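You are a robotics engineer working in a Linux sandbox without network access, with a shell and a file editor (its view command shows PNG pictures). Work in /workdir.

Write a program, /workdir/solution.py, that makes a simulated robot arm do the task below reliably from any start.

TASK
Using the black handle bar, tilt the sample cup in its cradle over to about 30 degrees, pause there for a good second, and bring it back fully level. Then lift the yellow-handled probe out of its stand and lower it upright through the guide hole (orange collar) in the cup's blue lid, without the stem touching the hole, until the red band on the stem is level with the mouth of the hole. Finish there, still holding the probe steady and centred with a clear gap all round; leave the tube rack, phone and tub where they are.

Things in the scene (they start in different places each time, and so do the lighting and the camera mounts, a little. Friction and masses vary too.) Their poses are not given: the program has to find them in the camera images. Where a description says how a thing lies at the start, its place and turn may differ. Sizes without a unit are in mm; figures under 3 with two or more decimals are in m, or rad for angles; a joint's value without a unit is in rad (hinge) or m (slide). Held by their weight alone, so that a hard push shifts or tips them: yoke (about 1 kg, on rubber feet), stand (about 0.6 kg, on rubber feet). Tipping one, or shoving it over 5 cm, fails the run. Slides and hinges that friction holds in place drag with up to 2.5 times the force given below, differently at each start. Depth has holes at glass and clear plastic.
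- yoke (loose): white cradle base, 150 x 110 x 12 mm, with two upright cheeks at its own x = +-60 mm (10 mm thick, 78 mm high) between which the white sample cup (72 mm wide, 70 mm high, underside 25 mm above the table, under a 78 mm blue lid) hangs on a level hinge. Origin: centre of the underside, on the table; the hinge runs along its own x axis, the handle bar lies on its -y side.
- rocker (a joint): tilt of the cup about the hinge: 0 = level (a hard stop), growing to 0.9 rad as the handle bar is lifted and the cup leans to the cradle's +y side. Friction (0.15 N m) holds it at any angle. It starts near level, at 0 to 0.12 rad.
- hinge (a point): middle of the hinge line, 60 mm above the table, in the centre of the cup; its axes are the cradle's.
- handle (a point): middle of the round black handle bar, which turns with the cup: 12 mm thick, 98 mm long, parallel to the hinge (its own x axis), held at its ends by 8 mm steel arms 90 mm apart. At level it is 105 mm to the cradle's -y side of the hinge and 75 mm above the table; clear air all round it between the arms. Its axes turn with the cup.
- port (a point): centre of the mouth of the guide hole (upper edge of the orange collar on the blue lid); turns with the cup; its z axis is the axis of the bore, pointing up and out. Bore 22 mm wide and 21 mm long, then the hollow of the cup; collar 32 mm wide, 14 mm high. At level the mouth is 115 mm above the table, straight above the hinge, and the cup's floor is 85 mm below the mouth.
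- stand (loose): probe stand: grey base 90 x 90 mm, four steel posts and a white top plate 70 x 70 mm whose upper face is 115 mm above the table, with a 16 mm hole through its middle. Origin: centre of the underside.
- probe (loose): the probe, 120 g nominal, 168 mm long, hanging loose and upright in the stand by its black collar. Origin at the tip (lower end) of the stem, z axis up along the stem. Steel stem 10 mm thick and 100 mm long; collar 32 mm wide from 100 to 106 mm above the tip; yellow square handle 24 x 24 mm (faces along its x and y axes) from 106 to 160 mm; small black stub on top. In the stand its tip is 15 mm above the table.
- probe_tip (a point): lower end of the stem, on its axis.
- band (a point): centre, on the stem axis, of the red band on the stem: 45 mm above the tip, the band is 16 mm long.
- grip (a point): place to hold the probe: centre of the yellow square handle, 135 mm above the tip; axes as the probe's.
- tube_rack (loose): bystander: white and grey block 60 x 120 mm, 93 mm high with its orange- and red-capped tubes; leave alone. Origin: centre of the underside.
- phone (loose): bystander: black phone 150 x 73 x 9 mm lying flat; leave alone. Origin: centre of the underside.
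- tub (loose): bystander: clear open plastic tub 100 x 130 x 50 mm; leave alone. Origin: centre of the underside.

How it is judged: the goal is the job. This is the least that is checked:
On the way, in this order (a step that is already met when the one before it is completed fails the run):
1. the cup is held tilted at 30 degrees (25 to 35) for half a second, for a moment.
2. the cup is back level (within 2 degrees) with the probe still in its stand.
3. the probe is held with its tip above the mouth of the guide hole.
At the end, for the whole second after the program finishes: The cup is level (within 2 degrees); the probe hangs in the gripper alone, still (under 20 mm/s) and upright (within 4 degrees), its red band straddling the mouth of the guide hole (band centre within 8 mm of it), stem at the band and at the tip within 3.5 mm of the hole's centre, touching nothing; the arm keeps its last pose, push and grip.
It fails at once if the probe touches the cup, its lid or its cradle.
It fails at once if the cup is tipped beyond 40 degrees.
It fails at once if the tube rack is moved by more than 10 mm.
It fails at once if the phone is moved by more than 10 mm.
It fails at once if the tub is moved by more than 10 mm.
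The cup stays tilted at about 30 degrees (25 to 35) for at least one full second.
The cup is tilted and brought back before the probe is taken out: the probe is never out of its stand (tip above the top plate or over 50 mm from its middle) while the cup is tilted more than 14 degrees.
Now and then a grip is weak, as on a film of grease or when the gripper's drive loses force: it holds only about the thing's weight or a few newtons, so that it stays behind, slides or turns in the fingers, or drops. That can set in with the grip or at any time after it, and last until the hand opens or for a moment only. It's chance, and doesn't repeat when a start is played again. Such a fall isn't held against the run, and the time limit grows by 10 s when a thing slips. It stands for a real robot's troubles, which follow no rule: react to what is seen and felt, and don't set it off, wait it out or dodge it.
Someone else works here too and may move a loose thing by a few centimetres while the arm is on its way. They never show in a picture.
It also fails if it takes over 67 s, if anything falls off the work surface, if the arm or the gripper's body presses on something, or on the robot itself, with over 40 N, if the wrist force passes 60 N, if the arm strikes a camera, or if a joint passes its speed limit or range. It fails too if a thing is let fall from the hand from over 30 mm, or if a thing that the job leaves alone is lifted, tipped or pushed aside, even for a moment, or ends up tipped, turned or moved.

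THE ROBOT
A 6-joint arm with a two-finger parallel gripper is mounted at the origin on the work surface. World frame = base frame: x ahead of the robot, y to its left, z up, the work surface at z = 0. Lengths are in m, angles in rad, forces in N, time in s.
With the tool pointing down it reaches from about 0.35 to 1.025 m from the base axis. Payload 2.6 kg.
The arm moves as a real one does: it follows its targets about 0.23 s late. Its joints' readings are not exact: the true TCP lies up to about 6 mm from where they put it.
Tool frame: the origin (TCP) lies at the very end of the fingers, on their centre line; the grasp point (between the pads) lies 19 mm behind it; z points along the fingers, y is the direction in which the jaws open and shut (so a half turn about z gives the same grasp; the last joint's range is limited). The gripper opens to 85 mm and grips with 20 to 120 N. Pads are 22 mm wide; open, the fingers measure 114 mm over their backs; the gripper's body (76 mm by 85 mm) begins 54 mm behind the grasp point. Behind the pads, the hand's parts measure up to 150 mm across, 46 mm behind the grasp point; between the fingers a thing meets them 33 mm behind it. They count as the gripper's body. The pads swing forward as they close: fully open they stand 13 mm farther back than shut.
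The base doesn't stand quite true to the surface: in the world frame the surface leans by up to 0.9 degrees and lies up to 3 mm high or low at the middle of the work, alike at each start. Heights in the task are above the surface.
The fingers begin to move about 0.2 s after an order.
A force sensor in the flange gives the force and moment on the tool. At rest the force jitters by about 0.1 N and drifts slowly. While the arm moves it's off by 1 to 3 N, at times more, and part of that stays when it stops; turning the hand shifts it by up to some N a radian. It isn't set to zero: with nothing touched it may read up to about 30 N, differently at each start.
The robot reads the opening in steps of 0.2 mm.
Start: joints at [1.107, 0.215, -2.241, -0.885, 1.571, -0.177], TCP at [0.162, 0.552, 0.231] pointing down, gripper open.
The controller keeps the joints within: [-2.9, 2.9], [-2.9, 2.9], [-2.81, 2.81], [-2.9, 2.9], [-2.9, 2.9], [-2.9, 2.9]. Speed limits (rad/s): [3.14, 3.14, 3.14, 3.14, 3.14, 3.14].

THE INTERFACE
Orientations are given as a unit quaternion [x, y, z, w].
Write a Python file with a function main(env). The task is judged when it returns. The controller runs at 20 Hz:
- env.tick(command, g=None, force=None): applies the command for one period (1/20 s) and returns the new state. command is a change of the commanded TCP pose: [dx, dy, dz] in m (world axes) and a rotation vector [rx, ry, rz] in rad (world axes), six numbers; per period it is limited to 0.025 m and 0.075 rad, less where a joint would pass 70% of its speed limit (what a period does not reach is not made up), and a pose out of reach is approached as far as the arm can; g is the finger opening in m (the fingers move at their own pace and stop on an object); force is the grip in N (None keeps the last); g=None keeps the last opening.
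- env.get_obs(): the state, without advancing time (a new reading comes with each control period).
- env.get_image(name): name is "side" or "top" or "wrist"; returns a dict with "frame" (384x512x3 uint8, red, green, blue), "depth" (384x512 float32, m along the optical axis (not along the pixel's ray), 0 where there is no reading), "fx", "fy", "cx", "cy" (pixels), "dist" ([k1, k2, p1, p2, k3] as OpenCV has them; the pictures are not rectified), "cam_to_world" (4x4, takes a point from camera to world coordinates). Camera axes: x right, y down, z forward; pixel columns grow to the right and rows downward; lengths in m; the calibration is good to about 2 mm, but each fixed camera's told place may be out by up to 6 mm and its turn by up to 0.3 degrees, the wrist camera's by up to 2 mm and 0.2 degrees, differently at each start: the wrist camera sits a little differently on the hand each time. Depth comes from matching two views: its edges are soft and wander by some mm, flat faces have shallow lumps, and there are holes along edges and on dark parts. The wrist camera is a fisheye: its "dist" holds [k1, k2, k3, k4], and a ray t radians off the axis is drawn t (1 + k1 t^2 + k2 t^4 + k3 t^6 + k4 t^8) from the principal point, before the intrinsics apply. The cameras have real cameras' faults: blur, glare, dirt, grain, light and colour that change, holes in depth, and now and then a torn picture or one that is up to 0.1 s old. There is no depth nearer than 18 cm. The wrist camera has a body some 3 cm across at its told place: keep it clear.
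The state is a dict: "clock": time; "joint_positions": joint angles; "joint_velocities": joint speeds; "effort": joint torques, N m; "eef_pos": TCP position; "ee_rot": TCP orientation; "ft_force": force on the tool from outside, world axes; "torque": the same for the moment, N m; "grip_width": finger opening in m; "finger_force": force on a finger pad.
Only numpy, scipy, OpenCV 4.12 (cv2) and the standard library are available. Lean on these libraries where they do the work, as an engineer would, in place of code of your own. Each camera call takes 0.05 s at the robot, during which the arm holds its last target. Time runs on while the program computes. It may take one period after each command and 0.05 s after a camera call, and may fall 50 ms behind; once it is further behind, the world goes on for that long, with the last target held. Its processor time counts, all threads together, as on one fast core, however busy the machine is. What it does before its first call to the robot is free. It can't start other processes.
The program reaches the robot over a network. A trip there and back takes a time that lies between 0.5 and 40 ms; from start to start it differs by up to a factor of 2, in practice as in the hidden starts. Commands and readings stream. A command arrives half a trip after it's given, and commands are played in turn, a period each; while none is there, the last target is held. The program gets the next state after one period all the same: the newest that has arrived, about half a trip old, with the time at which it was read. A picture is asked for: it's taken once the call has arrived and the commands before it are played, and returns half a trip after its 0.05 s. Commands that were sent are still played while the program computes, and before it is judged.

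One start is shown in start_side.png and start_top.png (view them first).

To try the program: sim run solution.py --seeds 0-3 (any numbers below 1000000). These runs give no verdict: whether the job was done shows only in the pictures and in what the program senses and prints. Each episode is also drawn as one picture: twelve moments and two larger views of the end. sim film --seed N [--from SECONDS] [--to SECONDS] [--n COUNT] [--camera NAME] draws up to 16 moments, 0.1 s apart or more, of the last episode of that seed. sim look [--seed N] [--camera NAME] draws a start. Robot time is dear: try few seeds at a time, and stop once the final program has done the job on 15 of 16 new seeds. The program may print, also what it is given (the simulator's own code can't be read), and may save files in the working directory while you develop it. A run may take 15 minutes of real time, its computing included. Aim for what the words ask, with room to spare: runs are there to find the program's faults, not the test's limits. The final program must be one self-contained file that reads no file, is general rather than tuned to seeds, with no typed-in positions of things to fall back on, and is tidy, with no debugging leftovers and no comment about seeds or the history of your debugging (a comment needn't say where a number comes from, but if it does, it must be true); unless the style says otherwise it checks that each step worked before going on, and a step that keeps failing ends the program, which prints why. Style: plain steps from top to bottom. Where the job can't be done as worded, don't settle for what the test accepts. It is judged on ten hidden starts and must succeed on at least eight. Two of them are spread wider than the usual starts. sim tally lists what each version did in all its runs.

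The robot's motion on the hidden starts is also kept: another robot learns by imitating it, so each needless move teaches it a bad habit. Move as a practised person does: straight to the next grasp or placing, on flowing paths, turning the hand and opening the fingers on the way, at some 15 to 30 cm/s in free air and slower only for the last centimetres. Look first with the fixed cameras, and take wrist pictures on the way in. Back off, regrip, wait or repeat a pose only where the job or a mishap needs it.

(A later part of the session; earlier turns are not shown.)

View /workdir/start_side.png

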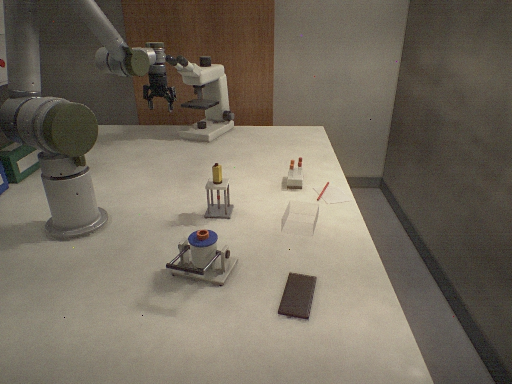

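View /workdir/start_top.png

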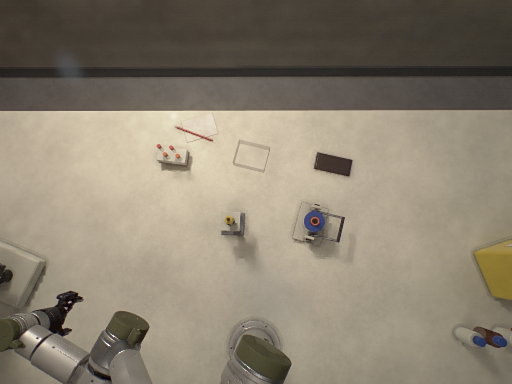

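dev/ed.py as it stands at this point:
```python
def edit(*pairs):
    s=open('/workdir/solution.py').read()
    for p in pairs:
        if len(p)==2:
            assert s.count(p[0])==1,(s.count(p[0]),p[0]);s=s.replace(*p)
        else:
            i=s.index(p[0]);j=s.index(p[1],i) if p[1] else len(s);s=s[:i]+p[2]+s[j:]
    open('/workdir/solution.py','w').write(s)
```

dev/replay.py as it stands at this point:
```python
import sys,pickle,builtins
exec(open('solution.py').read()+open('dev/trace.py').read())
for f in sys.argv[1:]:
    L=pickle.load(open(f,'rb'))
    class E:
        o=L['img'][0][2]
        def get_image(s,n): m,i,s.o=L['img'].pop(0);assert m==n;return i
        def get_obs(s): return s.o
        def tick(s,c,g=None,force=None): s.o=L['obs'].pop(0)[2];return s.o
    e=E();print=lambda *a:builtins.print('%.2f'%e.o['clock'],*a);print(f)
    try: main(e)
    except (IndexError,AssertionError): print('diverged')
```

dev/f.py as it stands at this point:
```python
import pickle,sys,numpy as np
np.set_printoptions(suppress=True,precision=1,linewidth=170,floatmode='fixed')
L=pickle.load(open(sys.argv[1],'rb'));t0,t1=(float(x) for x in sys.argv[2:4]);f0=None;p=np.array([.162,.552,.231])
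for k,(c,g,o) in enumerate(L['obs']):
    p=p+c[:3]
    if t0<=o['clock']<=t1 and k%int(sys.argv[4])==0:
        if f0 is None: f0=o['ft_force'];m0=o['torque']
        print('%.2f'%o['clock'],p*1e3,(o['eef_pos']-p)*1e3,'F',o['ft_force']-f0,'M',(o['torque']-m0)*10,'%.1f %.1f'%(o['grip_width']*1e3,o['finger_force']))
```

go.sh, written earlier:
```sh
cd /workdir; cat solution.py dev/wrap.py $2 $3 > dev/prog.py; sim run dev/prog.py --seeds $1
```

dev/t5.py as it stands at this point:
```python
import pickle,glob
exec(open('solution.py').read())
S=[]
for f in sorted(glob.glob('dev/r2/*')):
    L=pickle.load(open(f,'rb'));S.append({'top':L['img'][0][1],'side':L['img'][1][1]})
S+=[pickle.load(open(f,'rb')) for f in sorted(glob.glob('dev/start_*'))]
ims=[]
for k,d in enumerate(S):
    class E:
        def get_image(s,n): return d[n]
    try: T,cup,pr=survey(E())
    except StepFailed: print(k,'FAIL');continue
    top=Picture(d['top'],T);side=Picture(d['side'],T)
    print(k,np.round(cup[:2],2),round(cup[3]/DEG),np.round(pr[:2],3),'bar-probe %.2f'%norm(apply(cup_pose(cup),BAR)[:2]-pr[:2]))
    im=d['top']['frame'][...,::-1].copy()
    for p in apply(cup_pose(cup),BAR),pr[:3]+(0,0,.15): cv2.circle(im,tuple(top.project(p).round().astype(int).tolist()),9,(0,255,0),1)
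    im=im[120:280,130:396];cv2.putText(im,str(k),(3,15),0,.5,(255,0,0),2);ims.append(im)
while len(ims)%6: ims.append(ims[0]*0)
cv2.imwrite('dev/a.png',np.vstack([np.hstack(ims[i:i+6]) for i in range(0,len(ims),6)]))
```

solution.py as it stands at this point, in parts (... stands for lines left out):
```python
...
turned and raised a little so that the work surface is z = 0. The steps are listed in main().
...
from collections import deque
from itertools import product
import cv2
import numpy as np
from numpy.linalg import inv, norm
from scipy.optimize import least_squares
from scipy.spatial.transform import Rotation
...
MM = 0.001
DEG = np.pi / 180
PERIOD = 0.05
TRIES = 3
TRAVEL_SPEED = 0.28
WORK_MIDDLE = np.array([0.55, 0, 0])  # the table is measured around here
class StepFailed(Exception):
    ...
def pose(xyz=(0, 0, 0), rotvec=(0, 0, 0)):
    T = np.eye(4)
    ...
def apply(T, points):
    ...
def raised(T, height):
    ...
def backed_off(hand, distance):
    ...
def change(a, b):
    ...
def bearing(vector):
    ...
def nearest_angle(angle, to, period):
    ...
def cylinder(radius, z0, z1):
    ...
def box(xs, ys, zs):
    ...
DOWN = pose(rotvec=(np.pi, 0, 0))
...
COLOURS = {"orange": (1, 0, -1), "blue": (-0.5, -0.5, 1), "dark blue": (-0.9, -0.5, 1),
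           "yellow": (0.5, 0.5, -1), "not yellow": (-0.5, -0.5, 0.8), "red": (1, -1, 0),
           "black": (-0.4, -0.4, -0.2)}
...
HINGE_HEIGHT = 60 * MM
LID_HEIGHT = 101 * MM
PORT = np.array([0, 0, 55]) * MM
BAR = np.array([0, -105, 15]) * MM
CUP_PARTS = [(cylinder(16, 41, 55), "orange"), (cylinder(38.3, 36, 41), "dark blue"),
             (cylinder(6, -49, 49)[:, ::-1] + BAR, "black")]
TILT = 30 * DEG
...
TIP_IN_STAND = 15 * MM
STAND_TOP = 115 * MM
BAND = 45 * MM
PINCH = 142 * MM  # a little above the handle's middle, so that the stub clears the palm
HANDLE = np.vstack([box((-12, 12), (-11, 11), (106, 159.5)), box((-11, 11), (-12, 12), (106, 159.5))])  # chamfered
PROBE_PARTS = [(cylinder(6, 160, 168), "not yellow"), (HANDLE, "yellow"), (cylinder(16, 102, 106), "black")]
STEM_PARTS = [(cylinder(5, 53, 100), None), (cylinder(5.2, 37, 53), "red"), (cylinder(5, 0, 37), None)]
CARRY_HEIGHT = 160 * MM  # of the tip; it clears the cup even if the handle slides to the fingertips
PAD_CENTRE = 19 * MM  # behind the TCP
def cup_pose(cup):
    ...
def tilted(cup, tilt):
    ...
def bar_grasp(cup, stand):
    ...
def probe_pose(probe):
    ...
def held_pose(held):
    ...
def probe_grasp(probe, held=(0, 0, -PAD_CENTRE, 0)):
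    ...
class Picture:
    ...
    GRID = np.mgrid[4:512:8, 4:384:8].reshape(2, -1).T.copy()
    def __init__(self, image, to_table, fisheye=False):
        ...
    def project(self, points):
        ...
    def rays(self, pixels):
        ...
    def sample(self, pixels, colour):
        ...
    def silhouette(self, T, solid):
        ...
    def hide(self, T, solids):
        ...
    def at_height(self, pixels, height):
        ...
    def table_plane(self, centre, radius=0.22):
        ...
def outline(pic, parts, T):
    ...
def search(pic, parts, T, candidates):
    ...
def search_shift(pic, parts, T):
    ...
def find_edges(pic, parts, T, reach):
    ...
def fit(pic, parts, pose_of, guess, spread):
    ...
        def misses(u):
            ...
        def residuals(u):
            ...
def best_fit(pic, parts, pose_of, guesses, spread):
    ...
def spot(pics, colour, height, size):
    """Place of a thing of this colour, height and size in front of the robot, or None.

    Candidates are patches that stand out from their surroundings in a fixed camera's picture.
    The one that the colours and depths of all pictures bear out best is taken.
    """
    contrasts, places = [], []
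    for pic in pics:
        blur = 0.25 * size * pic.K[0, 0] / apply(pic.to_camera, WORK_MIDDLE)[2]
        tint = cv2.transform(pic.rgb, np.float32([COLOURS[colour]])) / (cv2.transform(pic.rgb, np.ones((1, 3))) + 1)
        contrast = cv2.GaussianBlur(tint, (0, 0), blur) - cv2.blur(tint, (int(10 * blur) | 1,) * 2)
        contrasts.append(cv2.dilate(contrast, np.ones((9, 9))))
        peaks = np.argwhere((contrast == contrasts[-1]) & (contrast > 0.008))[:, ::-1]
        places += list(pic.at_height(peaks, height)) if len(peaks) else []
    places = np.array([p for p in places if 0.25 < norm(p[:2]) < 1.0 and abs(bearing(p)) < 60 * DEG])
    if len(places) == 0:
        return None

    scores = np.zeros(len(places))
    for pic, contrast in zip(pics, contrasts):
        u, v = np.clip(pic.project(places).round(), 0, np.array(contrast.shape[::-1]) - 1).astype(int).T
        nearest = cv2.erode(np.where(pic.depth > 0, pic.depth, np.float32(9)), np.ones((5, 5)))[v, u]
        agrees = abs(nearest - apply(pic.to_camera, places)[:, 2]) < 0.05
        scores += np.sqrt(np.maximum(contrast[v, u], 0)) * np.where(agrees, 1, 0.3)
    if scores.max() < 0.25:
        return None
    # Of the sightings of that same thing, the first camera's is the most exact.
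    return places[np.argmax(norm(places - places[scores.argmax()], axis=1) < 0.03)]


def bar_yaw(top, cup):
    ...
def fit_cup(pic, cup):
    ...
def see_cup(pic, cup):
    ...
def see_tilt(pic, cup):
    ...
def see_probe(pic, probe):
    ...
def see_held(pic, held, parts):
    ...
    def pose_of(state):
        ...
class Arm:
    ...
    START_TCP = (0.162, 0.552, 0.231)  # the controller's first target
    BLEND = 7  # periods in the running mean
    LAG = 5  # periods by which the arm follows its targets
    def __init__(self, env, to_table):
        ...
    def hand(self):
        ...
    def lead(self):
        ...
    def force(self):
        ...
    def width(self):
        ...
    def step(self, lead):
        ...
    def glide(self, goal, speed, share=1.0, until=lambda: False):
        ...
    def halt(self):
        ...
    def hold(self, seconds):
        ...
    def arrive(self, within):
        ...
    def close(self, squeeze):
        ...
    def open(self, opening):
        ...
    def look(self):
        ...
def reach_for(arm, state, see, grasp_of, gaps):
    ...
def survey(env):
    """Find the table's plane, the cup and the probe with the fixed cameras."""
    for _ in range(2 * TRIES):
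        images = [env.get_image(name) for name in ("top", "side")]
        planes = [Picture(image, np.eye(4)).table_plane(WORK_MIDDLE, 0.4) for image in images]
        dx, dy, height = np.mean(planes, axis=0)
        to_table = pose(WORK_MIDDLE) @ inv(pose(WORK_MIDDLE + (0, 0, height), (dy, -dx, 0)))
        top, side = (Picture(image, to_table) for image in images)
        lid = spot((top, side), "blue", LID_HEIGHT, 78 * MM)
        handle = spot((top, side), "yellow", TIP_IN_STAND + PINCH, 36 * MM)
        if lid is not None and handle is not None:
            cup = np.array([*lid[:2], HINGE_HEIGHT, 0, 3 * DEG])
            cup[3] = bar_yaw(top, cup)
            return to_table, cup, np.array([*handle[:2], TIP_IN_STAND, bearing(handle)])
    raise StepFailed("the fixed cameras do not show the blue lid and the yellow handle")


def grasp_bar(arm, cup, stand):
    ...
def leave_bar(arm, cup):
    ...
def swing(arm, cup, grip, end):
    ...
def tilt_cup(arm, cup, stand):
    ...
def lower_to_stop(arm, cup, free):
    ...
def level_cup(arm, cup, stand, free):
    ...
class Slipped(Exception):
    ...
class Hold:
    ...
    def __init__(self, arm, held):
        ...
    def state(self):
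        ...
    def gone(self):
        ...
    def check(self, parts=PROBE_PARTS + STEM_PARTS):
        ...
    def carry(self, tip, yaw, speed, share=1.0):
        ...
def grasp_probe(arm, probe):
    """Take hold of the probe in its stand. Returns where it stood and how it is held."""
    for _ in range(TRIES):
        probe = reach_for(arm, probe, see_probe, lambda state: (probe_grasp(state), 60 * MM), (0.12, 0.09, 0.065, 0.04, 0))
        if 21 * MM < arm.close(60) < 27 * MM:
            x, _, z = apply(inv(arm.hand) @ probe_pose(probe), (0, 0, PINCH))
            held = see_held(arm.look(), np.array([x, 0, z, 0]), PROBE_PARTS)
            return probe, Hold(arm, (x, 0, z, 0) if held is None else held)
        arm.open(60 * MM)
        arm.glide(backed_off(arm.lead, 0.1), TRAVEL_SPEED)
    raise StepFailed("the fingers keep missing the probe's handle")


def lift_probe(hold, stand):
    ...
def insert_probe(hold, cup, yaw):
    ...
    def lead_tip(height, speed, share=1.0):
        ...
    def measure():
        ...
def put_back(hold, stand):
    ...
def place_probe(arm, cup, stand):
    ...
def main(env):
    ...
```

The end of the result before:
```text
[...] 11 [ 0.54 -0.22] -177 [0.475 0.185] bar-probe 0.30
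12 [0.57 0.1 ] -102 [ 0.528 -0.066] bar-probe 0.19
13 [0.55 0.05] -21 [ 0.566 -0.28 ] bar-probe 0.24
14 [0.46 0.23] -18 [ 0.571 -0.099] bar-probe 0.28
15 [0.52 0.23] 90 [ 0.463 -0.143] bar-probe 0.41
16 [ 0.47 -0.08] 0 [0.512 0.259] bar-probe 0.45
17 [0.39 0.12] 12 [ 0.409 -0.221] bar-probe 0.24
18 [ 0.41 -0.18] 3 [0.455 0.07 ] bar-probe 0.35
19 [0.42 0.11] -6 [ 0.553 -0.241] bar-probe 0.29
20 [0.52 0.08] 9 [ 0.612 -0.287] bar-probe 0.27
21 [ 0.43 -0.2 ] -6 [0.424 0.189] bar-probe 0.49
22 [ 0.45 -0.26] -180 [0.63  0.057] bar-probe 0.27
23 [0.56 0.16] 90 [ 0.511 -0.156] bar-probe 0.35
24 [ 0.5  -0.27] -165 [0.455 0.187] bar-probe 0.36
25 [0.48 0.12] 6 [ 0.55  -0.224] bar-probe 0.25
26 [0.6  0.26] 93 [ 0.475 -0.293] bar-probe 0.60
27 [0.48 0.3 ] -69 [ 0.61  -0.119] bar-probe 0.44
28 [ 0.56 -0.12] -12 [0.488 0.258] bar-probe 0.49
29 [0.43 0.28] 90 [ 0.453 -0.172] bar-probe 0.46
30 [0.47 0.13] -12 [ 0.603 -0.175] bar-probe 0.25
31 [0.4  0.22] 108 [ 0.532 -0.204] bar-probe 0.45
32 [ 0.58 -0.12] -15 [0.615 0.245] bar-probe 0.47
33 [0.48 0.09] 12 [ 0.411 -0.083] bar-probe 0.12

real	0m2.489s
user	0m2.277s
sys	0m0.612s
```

```bash
cd /workdir/dev; python3 - <<'E'
from ed import edit
edit(('blur = 0.25 * size','blur = 0.33 * size'),
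('        contrast = cv2.GaussianBlur(tint, (0, 0), blur) - cv2.blur(tint, (int(10 * blur) | 1,) * 2)\n','        surround = cv2.blur(tint, (int(10 * blur) | 1,) * 2)\n        contrast = cv2.GaussianBlur(np.maximum(tint - surround, 0), (0, 0), blur)\n'),
('PINCH, 36 * MM','PINCH, 28 * MM'))
E
cd ..; sed -i "s/exec(open('solution.py').read())/exec(open('solution.py').read().replace('    if scores.max() <','    print(\"%.2f\/%.2f\"%(scores.max(),np.max(scores*(norm(places-places[scores.argmax()],axis=1)>.03))),end=\" \")\\\\n    if scores.max() <'))/" dev/t5.py; time python3 dev/t5.py
```

```text
0.43/0.04 0.55/0.12 0 [ 0.45 -0.25] -9 [0.573 0.077] bar-probe 0.45
0.39/0.05 0.54/0.31 1 [0.49 0.18] -6 [ 0.494 -0.192] bar-probe 0.27
0.40/0.04 0.58/0.32 2 [0.47 0.28] -21 [ 0.534 -0.08 ] bar-probe 0.28
0.46/0.05 0.55/0.32 3 [ 0.57 -0.26] 3 [0.438 0.061] bar-probe 0.44
0.46/0.05 0.55/0.32 4 [ 0.57 -0.26] 3 [0.438 0.061] bar-probe 0.44
0.45/0.04 0.53/0.11 5 [ 0.54 -0.15] 21 [0.499 0.123] bar-probe 0.38
0.36/0.04 0.50/0.34 6 [0.57 0.2 ] -18 [ 0.441 -0.072] bar-probe 0.20
0.39/0.11 0.57/0.47 7 [0.51 0.13] -24 [ 0.5   -0.235] bar-probe 0.27
0.40/0.04 0.58/0.32 8 [0.47 0.28] -21 [ 0.534 -0.08 ] bar-probe 0.28
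0.43/0.04 0.55/0.12 9 [ 0.45 -0.25] -9 [0.573 0.077] bar-probe 0.45
0.45/0.04 0.48/0.12 10 [ 0.52 -0.16] 15 [0.513 0.131] bar-probe 0.39
0.51/0.17 0.57/0.12 11 [ 0.55 -0.18] 6 [0.475 0.185] bar-probe 0.48
0.41/0.04 0.57/0.10 12 [0.55 0.13] -6 [ 0.528 -0.066] bar-probe 0.09
0.45/0.16 0.56/0.33 13 [0.56 0.06] -21 [ 0.562 -0.28 ] bar-probe 0.25
0.42/0.04 0.59/0.46 14 [0.47 0.24] -15 [ 0.571 -0.099] bar-probe 0.27
0.32/0.03 0.47/0.10 15 [0.52 0.25] 0 [ 0.463 -0.143] bar-probe 0.29
0.45/0.05 0.48/0.37 16 [ 0.49 -0.09] 0 [0.512 0.259] bar-probe 0.45
0.45/0.05 0.55/0.13 17 [0.4  0.13] 9 [ 0.409 -0.221] bar-probe 0.25
0.47/0.05 0.57/0.13 18 [ 0.42 -0.17] 3 [0.455 0.07 ] bar-probe 0.35
0.43/0.17 0.52/0.12 19 [0.44 0.12] -6 [ 0.553 -0.241] bar-probe 0.28
0.45/0.17 0.57/0.13 20 [0.54 0.08] 6 [ 0.612 -0.287] bar-probe 0.27
0.45/0.04 0.59/0.14 21 [ 0.45 -0.2 ] -6 [0.424 0.189] bar-probe 0.50
0.49/0.05 0.46/0.12 22 [ 0.47 -0.27] 9 [0.63  0.057] bar-probe 0.45
0.38/0.05 0.54/0.29 23 [0.56 0.17] -24 [ 0.511 -0.156] bar-probe 0.24
0.48/0.48 0.49/0.25 24 [ 0.5  -0.24] 15 [0.455 0.187] bar-probe 0.53
0.44/0.16 0.59/0.32 25 [0.5  0.13] 6 [ 0.55  -0.224] bar-probe 0.25
0.41/0.04 0.63/0.13 26 [0.6  0.27] -6 [ 0.475 -0.293] bar-probe 0.47
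0.32/0.07 0.51/0.08 27 [0.48 0.3 ] 21 [ 0.61  -0.119] bar-probe 0.34
0.45/0.04 0.51/0.45 28 [ 0.58 -0.12] -15 [0.488 0.258] bar-probe 0.48
0.42/0.04 0.56/0.34 29 [0.43 0.29] -15 [ 0.453 -0.172] bar-probe 0.37
0.45/0.08 0.54/0.12 30 [0.48 0.13] -15 [ 0.603 -0.175] bar-probe 0.25
0.41/0.16 0.52/0.46 31 [0.39 0.23] 3 [ 0.532 -0.204] bar-probe 0.35
0.34/0.05 0.42/0.17 32 [ 0.56 -0.1 ] -15 [0.615 0.245] bar-probe 0.46
0.46/0.04 0.44/0.33 33 [0.5  0.09] 12 [ 0.411 -0.083] bar-probe 0.13

real	0m1.796s
user	0m2.070s
sys	0m0.265s
```

```bash
cd /workdir; sed -i 's/axis=1)>.03/axis=1)>.06/' dev/t5.py; python3 dev/t5.py | cut -c1-20 | tr '\n' ';'; rm dev/run_*; for s in 3 102 123; do sh dev/go.sh $s; done
```

```text
0.43/0.04 0.55/0.12 ;0.39/0.05 0.54/0.12 ;0.40/0.04 0.58/0.12 ;0.46/0.05 0.55/0.32 ;0.46/0.05 0.55/0.32 ;0.45/0.04 0.53/0.11 ;0.36/0.04 0.50/0.11 ;0.39/0.11 0.57/0.31 ;0.40/0.04 0.58/0.12 ;0.43/0.04 0.55/0.12 ;0.45/0.04 0.48/0.12 ;0.51/0.17 0.57/0.12 ;0.41/0.04 0.57/0.10 ;0.45/0.16 0.56/0.13 ;0.42/0.04 0.59/0.12 ;0.32/0.03 0.47/0.10 ;0.45/0.05 0.48/0.11 ;0.45/0.05 0.55/0.13 ;0.47/0.05 0.57/0.13 ;0.43/0.17 0.52/0.12 ;0.45/0.17 0.57/0.13 ;0.45/0.04 0.59/0.14 ;0.49/0.05 0.46/0.12 ;0.38/0.05 0.54/0.29 ;0.48/0.11 0.49/0.25 ;0.44/0.16 0.59/0.32 ;0.41/0.04 0.63/0.13 ;0.32/0.07 0.51/0.08 ;0.45/0.04 0.51/0.30 ;0.42/0.04 0.56/0.34 ;0.45/0.08 0.54/0.12 ;0.41/0.16 0.52/0.13 ;0.34/0.05 0.42/0.17 ;0.46/0.04 0.44/0.33 ;seed 3: ran (24.37 s, 0.05 s of it while the program computed)
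  peaks (forces smoothed over 0.04 s; joint_speed as a share of its limit): {'wrist_N': 14.16, 'joint_speed': 0.33}; upsets: ['yoke was moved 25 mm at 3.3 s']
  printed:
    9.55 cup held at 30.8 degrees
    12.33 cup level: stop felt, seen at 1.2 degrees
    22.83 probe in place: band at [ 0.3 -0.7  0.8] mm from the mouth's centre
    dev/run_125070.pkl
seed 3 drawn, picture: /workdir/pics/film_42_3.png
1 run
seed 102: ran (22.05 s, 0.12 s of it while the program computed)
  peaks (forces smoothed over 0.04 s; joint_speed as a share of its limit): {'wrist_N': 10.96, 'joint_speed': 0.34}; upsets: ['yoke was moved 26 mm at 2.5 s']
  printed:
    8.22 cup held at 29.7 degrees
    11.76 cup level: stop felt, seen at 0.8 degrees
    20.49 probe in place: band at [ 0.3 -0.4  1.1] mm from the mouth's centre
    dev/run_125876.pkl
seed 102 drawn, picture: /workdir/pics/film_43_102.png
1 run
seed 123: ran (25.15 s, 0.07 s of it while the program computed)
  peaks (forces smoothed over 0.04 s; joint_speed as a share of its limit): {'wrist_N': 15.17, 'joint_speed': 0.28}; upsets: ['yoke was moved 18 mm at 2.8 s']
  printed:
    9.36 cup held at 30.2 degrees
    13.05 cup level: stop felt, seen at 1.3 degrees
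    23.58 probe in place: band at [ 0.4 -0.9  0.9] mm from the mouth's centre
    dev/run_125421.pkl
seed 123 drawn, picture: /workdir/pics/film_44_123.png
1 run
```

```bash
cd /workdir; mkdir -p dev/r3; cp dev/run_* dev/r3; python3 dev/replay.py dev/run_125876.pkl dev/run_125421.pkl; python3 dev/f.py dev/run_125876.pkl 2.5 10 4; python3 dev/f.py dev/run_125421.pkl 11.2 12.7 1;  sim film --seed 102 --from 3 --to 13 --n 12 --camera wrist
```

View /workdir/pics/film_43_102.png

```text
0.07 dev/run_125876.pkl
2.53 see_cup z236 ([555.9, 125.2, 62.8], [-10.5, 4.1]) [0.88]
2.92 see_cup z230 ([532.0, 134.9, 62.2], [-10.4, 4.0]) [0.96]
3.46 see_cup z175 ([531.7, 135.0, 61.4], [-10.6, 4.0]) [0.91]
3.84 see_cup z140 ([531.5, 134.9, 61.4], [-10.4, 3.9]) [0.88]
4.67 see_cup z79 ([531.2, 134.7, 60.9], [-10.4, 3.9]) [0.96]
5.32 see_tilt z72 ([530.5, 134.7, 60.9], [-10.1, 3.3]) [0.96]
7.25 see_tilt z117 ([528.9, 136.0, 60.9], [-10.2, 28.7]) [0.88]
7.74 see_tilt z118 ([529.2, 135.8, 60.9], [-9.8, 29.1]) [0.92]
8.22 see_tilt z118 ([529.3, 135.7, 60.9], [-9.8, 29.2]) [0.91]
8.22 cup held at 29.7 degrees
11.76 see_tilt z132 ([531.8, 134.7, 60.9], [-10.4, 0.8]) [0.9]
11.76 cup level: stop felt, seen at 0.8 degrees
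12.35 see_probe z232 ([528.7, -70.5, 17.7], [-38.7]) [0.85]
12.98 see_probe z247 ([529.5, -70.6, 17.2], [-37.2]) [0.95]
13.28 see_probe z240 ([529.6, -70.6, 17.0], [-40.2]) [1.0]
13.61 see_probe z220 ([529.5, -70.7, 17.0], [-40.2]) [1.0]
14.60 see_probe z147 ([529.5, -70.6, 16.6], [-44.0]) [0.91]
15.38 see_held z140 ([-0.7, -0.5, -18.3], [-0.0]) [1.0]
15.97 see_held z154 ([-0.7, -0.8, -18.3], [-0.0]) [0.84]
16.61 see_held z226 ([-0.7, -0.6, -18.3], [0.0]) [0.97]
17.49 see_held z284 ([-0.7, -0.8, -18.3], [0.1]) [0.93]
17.49 see_cup z284 ([532.1, 135.1, 61.6], [-10.5, -1.2]) [1.0]
17.93 see_held z283 ([-0.8, -0.3, -18.4], [0.1]) [0.86]
17.93 see_cup z283 ([531.3, 135.0, 62.1], [-10.5, -0.1]) [0.98]
18.62 see_held z256 ([-0.8, -0.4, -18.4], [-0.0]) [0.85]
18.62 see_cup z256 ([531.2, 134.7, 62.1], [-10.6, 0.4]) [0.96]
19.30 see_held z237 ([-0.8, -0.2, -18.5], [0.1]) [0.73, 0.73]
19.30 see_cup z237 ([531.2, 134.7, 62.0], [-10.6, 0.3]) [0.95]
20.49 see_held z196 ([-0.8, -0.7, -18.5], [-0.1]) [0.82]
20.49 see_cup z196 ([531.1, 134.8, 61.8], [-10.6, 0.4]) [0.94]
20.49 probe in place: band at [ 0.3 -0.4  1.1] mm from the mouth's centre
0.07 dev/run_125421.pkl
3.34 see_cup z237 ([583.6, -119.4, 64.2], [-15.4, 1.1]) [0.93]
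3.78 see_cup z227 ([583.9, -118.2, 63.5], [-15.5, 1.1]) [0.93]
4.28 see_cup z173 ([583.6, -118.3, 62.7], [-15.5, 2.9]) [0.99]
4.68 see_cup z135 ([583.2, -117.6, 62.3], [-15.4, 2.3]) [0.95]
5.58 see_cup z72 ([582.7, -116.5, 61.9], [-15.4, 2.3]) [0.97]
6.32 see_tilt z66 ([583.4, -115.4, 61.9], [-15.8, -0.2]) [0.98]
8.36 see_tilt z113 ([583.1, -114.2, 61.9], [-15.8, 27.4]) [0.98]
8.86 see_tilt z113 ([583.4, -114.4, 61.9], [-15.7, 27.7]) [0.98]
9.36 see_tilt z114 ([583.3, -114.7, 61.9], [-15.6, 27.8]) [0.98]
9.36 cup held at 30.2 degrees
13.05 see_tilt z131 ([583.8, -119.3, 61.9], [-15.8, 1.3]) [0.99]
13.05 cup level: stop felt, seen at 1.3 degrees
14.84 see_probe z255 ([621.9, 240.2, 17.8], [-6.5]) [0.87]
15.38 see_probe z251 ([620.5, 241.0, 18.0], [-8.5]) [1.0]
15.68 see_probe z238 ([620.5, 241.0, 17.7], [-9.3]) [1.0]
16.03 see_probe z220 ([620.4, 241.0, 17.6], [-8.7]) [1.0]
17.02 see_probe z147 ([620.3, 241.1, 17.3], [-14.3]) [0.8, 0.56, 0.8]
17.82 see_held z141 ([-0.6, -0.5, -18.2], [-0.0]) [0.97]
18.41 see_held z154 ([-0.6, -0.9, -18.3], [-0.1]) [0.81]
19.01 see_held z223 ([-0.7, -1.2, -18.3], [-0.1]) [0.89]
20.46 see_held z287 ([-0.6, -0.6, -18.3], [0.2]) [0.93]
20.46 see_cup z287 ([583.0, -117.4, 64.3], [-15.8, 0.1]) [0.98]
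20.85 see_held z288 ([-0.6, -0.6, -18.3], [0.2]) [0.98]
20.85 see_cup z288 ([583.9, -118.1, 64.0], [-15.8, 0.1]) [0.96]
21.54 see_held z259 ([-0.6, -0.8, -18.3], [0.1]) [0.93]
21.54 see_cup z259 ([584.0, -118.1, 63.8], [-15.9, -0.0]) [0.94]
22.23 see_held z239 ([-0.7, -0.6, -18.4], [0.3]) [0.82]
22.23 see_cup z239 ([584.0, -118.1, 63.6], [-15.9, 0.0]) [0.93]
23.58 see_held z198 ([-0.7, -1.0, -18.4], [0.0]) [0.95]
23.58 see_cup z198 ([583.7, -117.9, 63.3], [-16.1, 0.0]) [0.93]
23.58 probe in place: band at [ 0.4 -0.9  0.9] mm from the mouth's centre
2.58 [518.9  89.4 229.1] [-29.9  36.0   3.2] F [0.0 0.0 0.0] M [0.0 0.0 0.0] 27.9 0.0
2.78 [534.6  62.3 211.2] [-22.5  34.2  19.7] F [-0.2 -0.7 -0.7] M [ 0.6  0.5 -0.1] 27.9 0.0
3.07 [530.5  52.8 179.7] [ 1.1 11.3 28.7] F [-1.6 -0.0 -0.2] M [ 0.8  0.8 -0.2] 27.9 0.0
3.27 [517.5  49.8 154.8] [17.6  5.6 35.0] F [ 0.0  1.2 -0.5] M [0.9 0.2 0.0] 27.9 0.0
3.56 [503.2  48.4 133.1] [15.2  1.7 20.7] F [-0.5  0.6 -1.0] M [ 1.1  0.5 -0.2] 27.9 0.0
3.76 [496.8  44.6 112.5] [14.0  4.1 27.4] F [0.3 0.4 0.7] M [ 1.0  0.3 -0.0] 27.9 0.0
4.04 [495.8  40.0  95.2] [ 6.6  4.9 21.4] F [-0.4 -0.2  0.6] M [ 1.0  0.3 -0.0] 27.9 0.0
4.24 [495.3  36.1  81.5] [ 5.8  4.8 20.2] F [0.0 1.4 0.3] M [ 1.0  0.3 -0.0] 27.9 0.0
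4.44 [494.9  33.2  71.4] [ 5.1  3.7 15.8] F [ 0.2 -0.2 -0.3] M [0.9 0.1 0.1] 27.9 0.0
4.72 [494.7  32.4  68.6] [1.1 0.4 3.6] F [-0.1 -0.1 -0.5] M [ 0.9  0.2 -0.1] 27.9 0.0
4.92 [494.6  32.3  68.3] [ 0.8 -0.2  1.6] F [0.1 0.4 0.3] M [ 0.9  0.2 -0.0] 27.9 0.0
5.12 [494.5  32.2  68.1] [ 0.6 -0.8  1.2] F [-1.5 -0.5  2.2] M [-1.6  3.9 -0.8] 10.7 30.9
5.42 [494.5  32.4  69.1] [ 0.5 -0.9 -0.1] F [ 0.4 -0.3  2.4] M [-2.4  0.2  0.1] 10.7 30.9
5.62 [494.6  33.2  75.0] [ 0.3 -1.8 -6.3] F [2.8 0.2 2.8] M [ 0.3 -5.7  1.4] 10.7 30.9
5.82 [494.9  35.1  84.2] [ -4.1  -3.6 -14.0] F [-0.6 -0.4 -1.7] M [ 1.4 -1.1 -2.2] 10.7 31.1
6.02 [495.2  37.7  93.1] [ -3.9  -4.8 -14.4] F [-1.4 -2.2 -1.2] M [-1.0 -1.0 -1.7] 10.7 31.0
6.22 [495.8  41.1 101.8] [ -4.1  -5.9 -14.3] F [-1.0 -2.2  0.0] M [-1.3 -1.4 -1.4] 10.7 31.0
6.42 [496.4  45.0 109.8] [ -4.2  -6.9 -13.7] F [ 0.1 -3.3 -0.2] M [-1.3 -1.5 -1.3] 10.7 31.1
6.62 [496.8  47.3 113.9] [-3.9 -5.4 -9.6] F [-0.1 -2.7  0.8] M [-0.9 -1.2 -1.5] 10.7 31.1
6.82 [496.8  47.4 114.2] [-3.4 -2.8 -4.5] F [-0.9 -2.6  0.3] M [-0.4 -0.7 -1.9] 10.7 31.1
7.02 [496.8  47.4 114.2] [-1.9 -0.9 -1.9] F [-2.1 -0.7 -1.0] M [ 3.8  0.0 -2.1] 10.7 30.8
7.30 [496.8  47.4 114.2] [-0.7 -0.1 -0.5] F [-1.2  0.6 -1.9] M [ 7.2  0.0 -1.5] 10.7 30.6
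7.50 [496.8  47.4 114.2] [-0.3  0.0 -0.1] F [-1.1  1.1 -2.5] M [ 9.0 -0.4 -1.1] 10.7 30.6
7.79 [496.8  47.4 114.2] [-0.0  0.0  0.2] F [-0.8  1.5 -3.4] M [10.6 -0.8 -0.6] 10.7 30.6
7.99 [496.8  47.4 114.2] [ 0.0 -0.0  0.2] F [-0.6  1.9 -3.7] M [11.5 -1.2 -0.3] 10.7 30.6
8.28 [496.8  47.3 113.9] [0.1 0.1 0.6] F [-0.4  1.9 -3.7] M [11.8 -1.4 -0.1] 10.7 30.6
8.47 [496.4  45.0 109.9] [0.6 2.3 4.7] F [-1.3  1.4 -4.5] M [11.2 -0.1 -1.1] 10.7 30.5
8.68 [495.8  41.2 101.9] [ 4.5  6.0 13.8] F [-2.7  4.3 -1.4] M [ 7.5  2.9 -0.6] 10.7 31.1
8.88 [495.3  37.8  93.4] [ 4.6  5.4 15.7] F [-1.5  3.3 -0.2] M [5.9 2.4 0.5] 10.7 31.2
9.07 [494.9  35.2  84.6] [ 4.6  4.1 16.2] F [-1.1  1.7  0.3] M [4.3 3.4 0.6] 10.7 31.3
9.28 [494.6  33.3  75.6] [ 4.5  2.8 16.4] F [-1.8  1.5  1.8] M [2.8 4.3 0.6] 10.7 31.4
9.47 [494.5  32.3  68.3] [ 4.4  1.3 14.6] F [-2.5  1.1  0.7] M [1.7 5.2 0.8] 10.7 31.4
9.68 [494.5  32.0  65.6] [4.3 0.0 9.5] F [-1.8  2.4  0.9] M [2.2 4.6 1.5] 10.7 31.5
9.88 [494.5  32.0  64.5] [ 3.0 -0.5  5.1] F [1.4 0.5 1.6] M [-0.2 -1.7  2.1] 10.7 31.0
11.21 [ 554.1 -218.0   62.3] [ 0.4 -2.2  3.5] F [0.0 0.0 0.0] M [0.0 0.0 0.0] 10.7 30.4
11.26 [ 554.1 -218.0   62.0] [ 0.4 -2.2  3.4] F [ 0.4 -0.1  0.2] M [-0.0  0.3  0.1] 10.7 30.4
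11.31 [ 554.1 -218.0   61.7] [ 0.4 -2.2  3.4] F [-0.6  0.4 -0.1] M [-0.3  0.3 -0.1] 10.7 30.4
11.36 [ 554.1 -218.0   61.4] [ 0.4 -2.2  3.4] F [-0.7  0.6  0.7] M [-0.7  0.3 -0.2] 10.7 30.4
11.41 [ 554.1 -218.0   61.2] [ 0.4 -2.2  3.4] F [-1.0  1.1  0.1] M [-0.7  0.3 -0.4] 10.7 30.4
11.46 [ 554.1 -218.0   60.9] [ 0.3 -2.2  3.4] F [-1.2  0.7  0.7] M [-0.7  0.4 -0.3] 10.7 30.4
11.51 [ 554.1 -218.0   60.6] [ 0.3 -2.3  3.3] F [-0.0 -0.3  0.7] M [-0.8  0.6 -0.0] 10.7 30.4
11.56 [ 554.1 -218.0   60.3] [ 0.3 -2.3  3.3] F [-0.6 -0.5  1.0] M [-0.8  0.6 -0.1] 10.7 30.4
11.61 [ 554.1 -218.0   60.1] [ 0.3 -2.3  3.3] F [-1.0 -0.4  0.7] M [-1.0  0.5 -0.2] 10.7 30.4
11.66 [ 554.1 -218.0   59.8] [ 0.3 -2.3  3.3] F [-0.5 -0.4  0.5] M [-0.8  0.6 -0.1] 10.7 30.4
11.71 [ 554.1 -218.0   59.5] [ 0.3 -2.3  3.3] F [-0.7 -0.1  0.5] M [-1.0  0.5 -0.2] 10.7 30.4
11.76 [ 554.1 -218.0   59.2] [ 0.3 -2.3  3.3] F [-0.4  0.3  0.5] M [-1.1  0.6 -0.1] 10.7 30.4
11.81 [ 554.1 -218.0   59.0] [ 0.3 -2.3  3.3] F [-0.3 -0.1  0.5] M [-1.2  0.6 -0.2] 10.7 30.4
11.86 [ 554.1 -217.9   58.7] [ 0.3 -2.4  3.3] F [-1.1  0.4  1.0] M [-1.0  1.0 -0.3] 10.7 30.5
11.91 [ 554.1 -217.9   58.4] [ 0.4 -2.4  3.5] F [-2.5  1.7  3.3] M [ 1.1  4.8 -0.1] 10.7 30.7
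11.96 [ 554.1 -217.9   58.1] [ 0.4 -2.4  3.7] F [-4.0  2.0  6.0] M [ 2.4  8.0 -0.2] 10.7 30.9
12.01 [ 554.1 -217.9   57.9] [ 0.5 -2.4  3.9] F [-5.7  3.0  8.4] M [ 3.7 10.5 -0.2] 10.7 31.1
12.06 [ 554.1 -218.0   59.2] [ 0.5 -2.4  2.5] F [-6.5  3.4 10.2] M [ 4.6 12.7 -0.0] 10.7 31.3
12.11 [ 554.1 -218.0   59.2] [ 0.5 -2.6  2.3] F [-7.0  2.5 11.0] M [ 4.4 13.8  0.0] 10.7 31.4
12.16 [ 554.1 -218.0   59.2] [ 0.5 -2.8  2.1] F [-7.0  2.3 10.6] M [ 4.5 13.1 -0.0] 10.7 31.3
12.21 [ 554.1 -218.0   59.2] [ 0.5 -2.8  2.1] F [-7.5  1.9 10.9] M [ 3.5 13.6 -0.1] 10.7 31.4
12.26 [ 554.1 -218.0   59.2] [ 0.5 -2.6  2.2] F [-7.6  2.7 11.0] M [ 4.5 14.1  0.1] 11.3 15.5
12.31 [ 554.1 -218.0   59.2] [ 0.3 -0.8  0.7] F [ 0.5  6.2 -2.2] M [10.7 -0.3  0.4] 17.8 0.0
12.36 [ 554.1 -218.0   61.1] [-0.5 -0.2 -2.0] F [-2.0  6.7 -4.1] M [10.9  1.4  0.3] 25.3 0.0
12.41 [ 554.1 -218.0   64.8] [ 0.3 -1.2 -4.9] F [-0.3  4.0 -1.4] M [9.3 0.0 0.4] 29.8 0.0
12.46 [ 554.0 -218.1   70.4] [  0.0  -0.6 -10.9] F [-1.4  5.1 -2.7] M [10.1  0.9  0.4] 30.0 0.0
12.51 [ 553.9 -218.1   77.9] [ -0.1  -0.1 -18.9] F [-0.1  5.3 -2.2] M [10.3  0.5  0.5] 30.0 0.0
12.56 [ 553.8 -218.2   87.2] [ -0.6  -0.2 -28.4] F [-0.6  5.2 -2.5] M [9.6 0.5 0.3] 30.0 0.0
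12.61 [ 553.6 -218.4   98.5] [ -1.5   0.6 -39.1] F [-1.3  5.5 -3.0] M [10.0  1.0  0.4] 30.0 0.0
12.66 [ 553.5 -218.5  111.5] [ -1.0   0.7 -48.1] F [-0.7  5.4 -3.5] M [10.6  0.7  0.5] 30.0 0.0
picture: /workdir/pics/part_0_102.png
```

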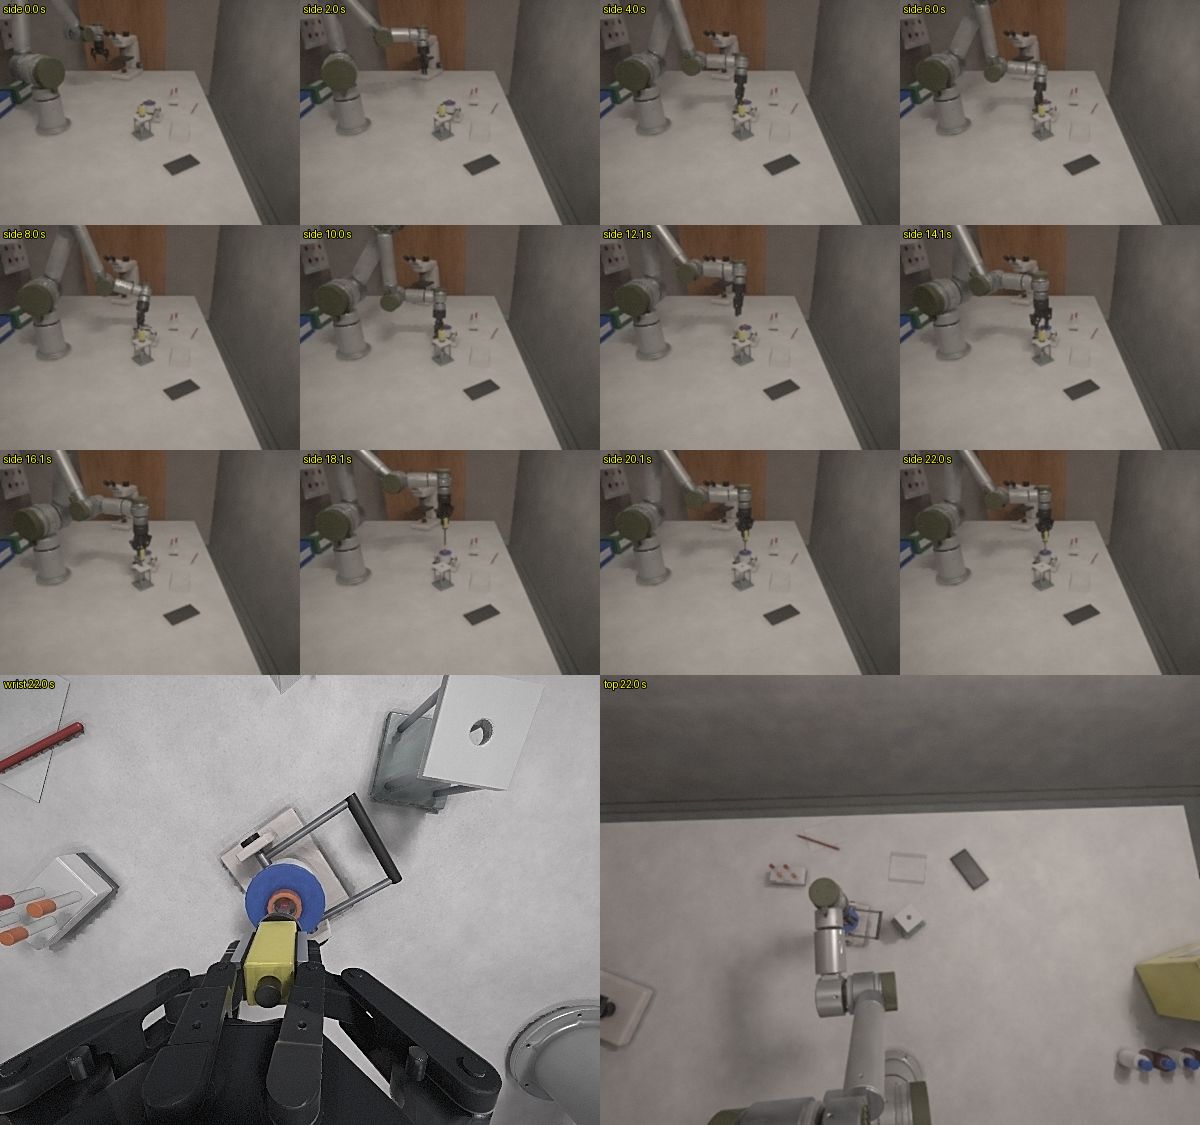

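```bash
cd /workdir; sed -i 's/(0.12, 0.09, 0.065, 0.04, 0)/(0.12, 0.07, 0.03, 0)/' solution.py; rm dev/run_*; sh dev/go.sh 115-122
```

```text
seed 115: ran (25.14 s, 0.11 s of it while the program computed)
  peaks (forces smoothed over 0.04 s; joint_speed as a share of its limit): {'wrist_N': 13.95, 'joint_speed': 0.33}
  printed:
    9.81 cup held at 30.3 degrees
    12.60 cup level: stop felt, seen at 0.9 degrees
    23.58 probe in place: band at [ 0.3 -0.9  1.1] mm from the mouth's centre
    dev/run_121965.pkl
seed 116: ran (27.72 s, 0.21 s of it while the program computed)
  peaks (forces smoothed over 0.04 s; joint_speed as a share of its limit): {'wrist_N': 14.43, 'joint_speed': 0.29}
  printed:
    7.71 cup held at 29.6 degrees
    11.18 the cup is not level yet; taking the bar again
    15.87 cup level: stop felt, seen at 0.3 degrees
    26.20 probe in place: band at [ 0.4 -0.4  1.2] mm from the mouth's centre
    dev/run_121816.pkl
seed 117: ran (24.71 s, 0.1 s of it while the program computed)
  peaks (forces smoothed over 0.04 s; joint_speed as a share of its limit): {'wrist_N': 17.45, 'joint_speed': 0.22}; upsets: ['yoke was moved 29 mm at 2.1 s']
  printed:
    8.07 cup held at 31.6 degrees
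    12.21 cup level: stop felt, seen at -0.8 degrees
    23.24 probe in place: band at [ 0.6 -0.7  1.1] mm from the mouth's centre
    dev/run_123314.pkl
seed 118: ran (45.68 s, 0.07 s of it while the program computed)
  peaks (forces smoothed over 0.04 s; joint_speed as a share of its limit): {'wrist_N': 14.21, 'joint_speed': 0.25}; upsets: ['yoke was moved 15 mm at 3.8 s']
  printed:
    9.33 cup held at 30.0 degrees
    13.67 cup level: stop felt, seen at -0.4 degrees
    19.23 the probe slipped; taking it again
    44.14 stopped: the probe does not come to rest centred in the guide hole
    dev/run_124020.pkl
seed 119: stopped at 29.62 s: the force at the wrist passed 60 N (29.62 s)
  peaks (forces smoothed over 0.04 s; joint_speed as a share of its limit): {'wrist_N': 61.13, 'joint_speed': 0.55}; upsets: ['yoke was moved 27 mm at 2.7 s']
  printed:
    8.64 cup held at 31.7 degrees
    13.13 cup level: stop felt, seen at 0.6 degrees
    17.75 the probe slipped; taking it again
    24.79 the probe slipped; taking it again
    dev/run_122417.pkl
seed 120: stopped at 42.98 s: the program stopped with an error, or used up its computing time (42.98 s)
  peaks (forces smoothed over 0.04 s; joint_speed as a share of its limit): {'wrist_N': 10.66, 'joint_speed': 0.38}
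  printed:
    Traceback (most recent call last):
      File "/workdir/dev/prog.py", line 797, in main
        finally: pickle.dump(L,open(f,'wb'));builtins.print(f)
                 ~~~~~~~~~~~^^^^^^^^^^^^^^^^
    OSError: [Errno 27] File too large
    8.36 the bar slipped while tilting; taking it again
    14.24 cup held at 27.6 degrees
    18.18 cup level: stop felt, seen at 0.4 degrees
    21.94 the probe slipped; taking it again
    42.80 stopped: the probe does not come to rest centred in the guide hole
seed 121: ran (23.83 s, 0.2 s of it while the program computed)
  peaks (forces smoothed over 0.04 s; joint_speed as a share of its limit): {'wrist_N': 17.37, 'joint_speed': 0.44}; upsets: ['yoke was moved 15 mm at 2.8 s']
  printed:
    7.93 cup held at 31.2 degrees
    11.87 cup level: stop felt, seen at 0.5 degrees
    22.30 probe in place: band at [-0.7 -0.3 -0.6] mm from the mouth's centre
    dev/run_123946.pkl
seed 122: ran (22.37 s, 0.05 s of it while the program computed)
  peaks (forces smoothed over 0.04 s; joint_speed as a share of its limit): {'wrist_N': 14.93, 'joint_speed': 0.39}; upsets: ['yoke was moved 25 mm at 3.2 s']
  printed:
    8.48 cup held at 30.8 degrees
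    12.21 cup level: stop felt, seen at 0.4 degrees
    20.92 probe in place: band at [ 0.1 -0.1  1.2] mm from the mouth's centre
    dev/run_125638.pkl
seed 115 drawn, picture: /workdir/pics/film_52_115.png
seed 116 drawn, picture: /workdir/pics/film_52_116.png
seed 117 drawn, picture: /workdir/pics/film_52_117.png
seed 118 drawn, picture: /workdir/pics/film_52_118.png
seed 119 drawn, picture: /workdir/pics/film_52_119.png
seed 120 drawn, picture: /workdir/pics/film_52_120.png
seed 121 drawn, picture: /workdir/pics/film_52_121.png
seed 122 drawn, picture: /workdir/pics/film_52_122.png
8 run
```

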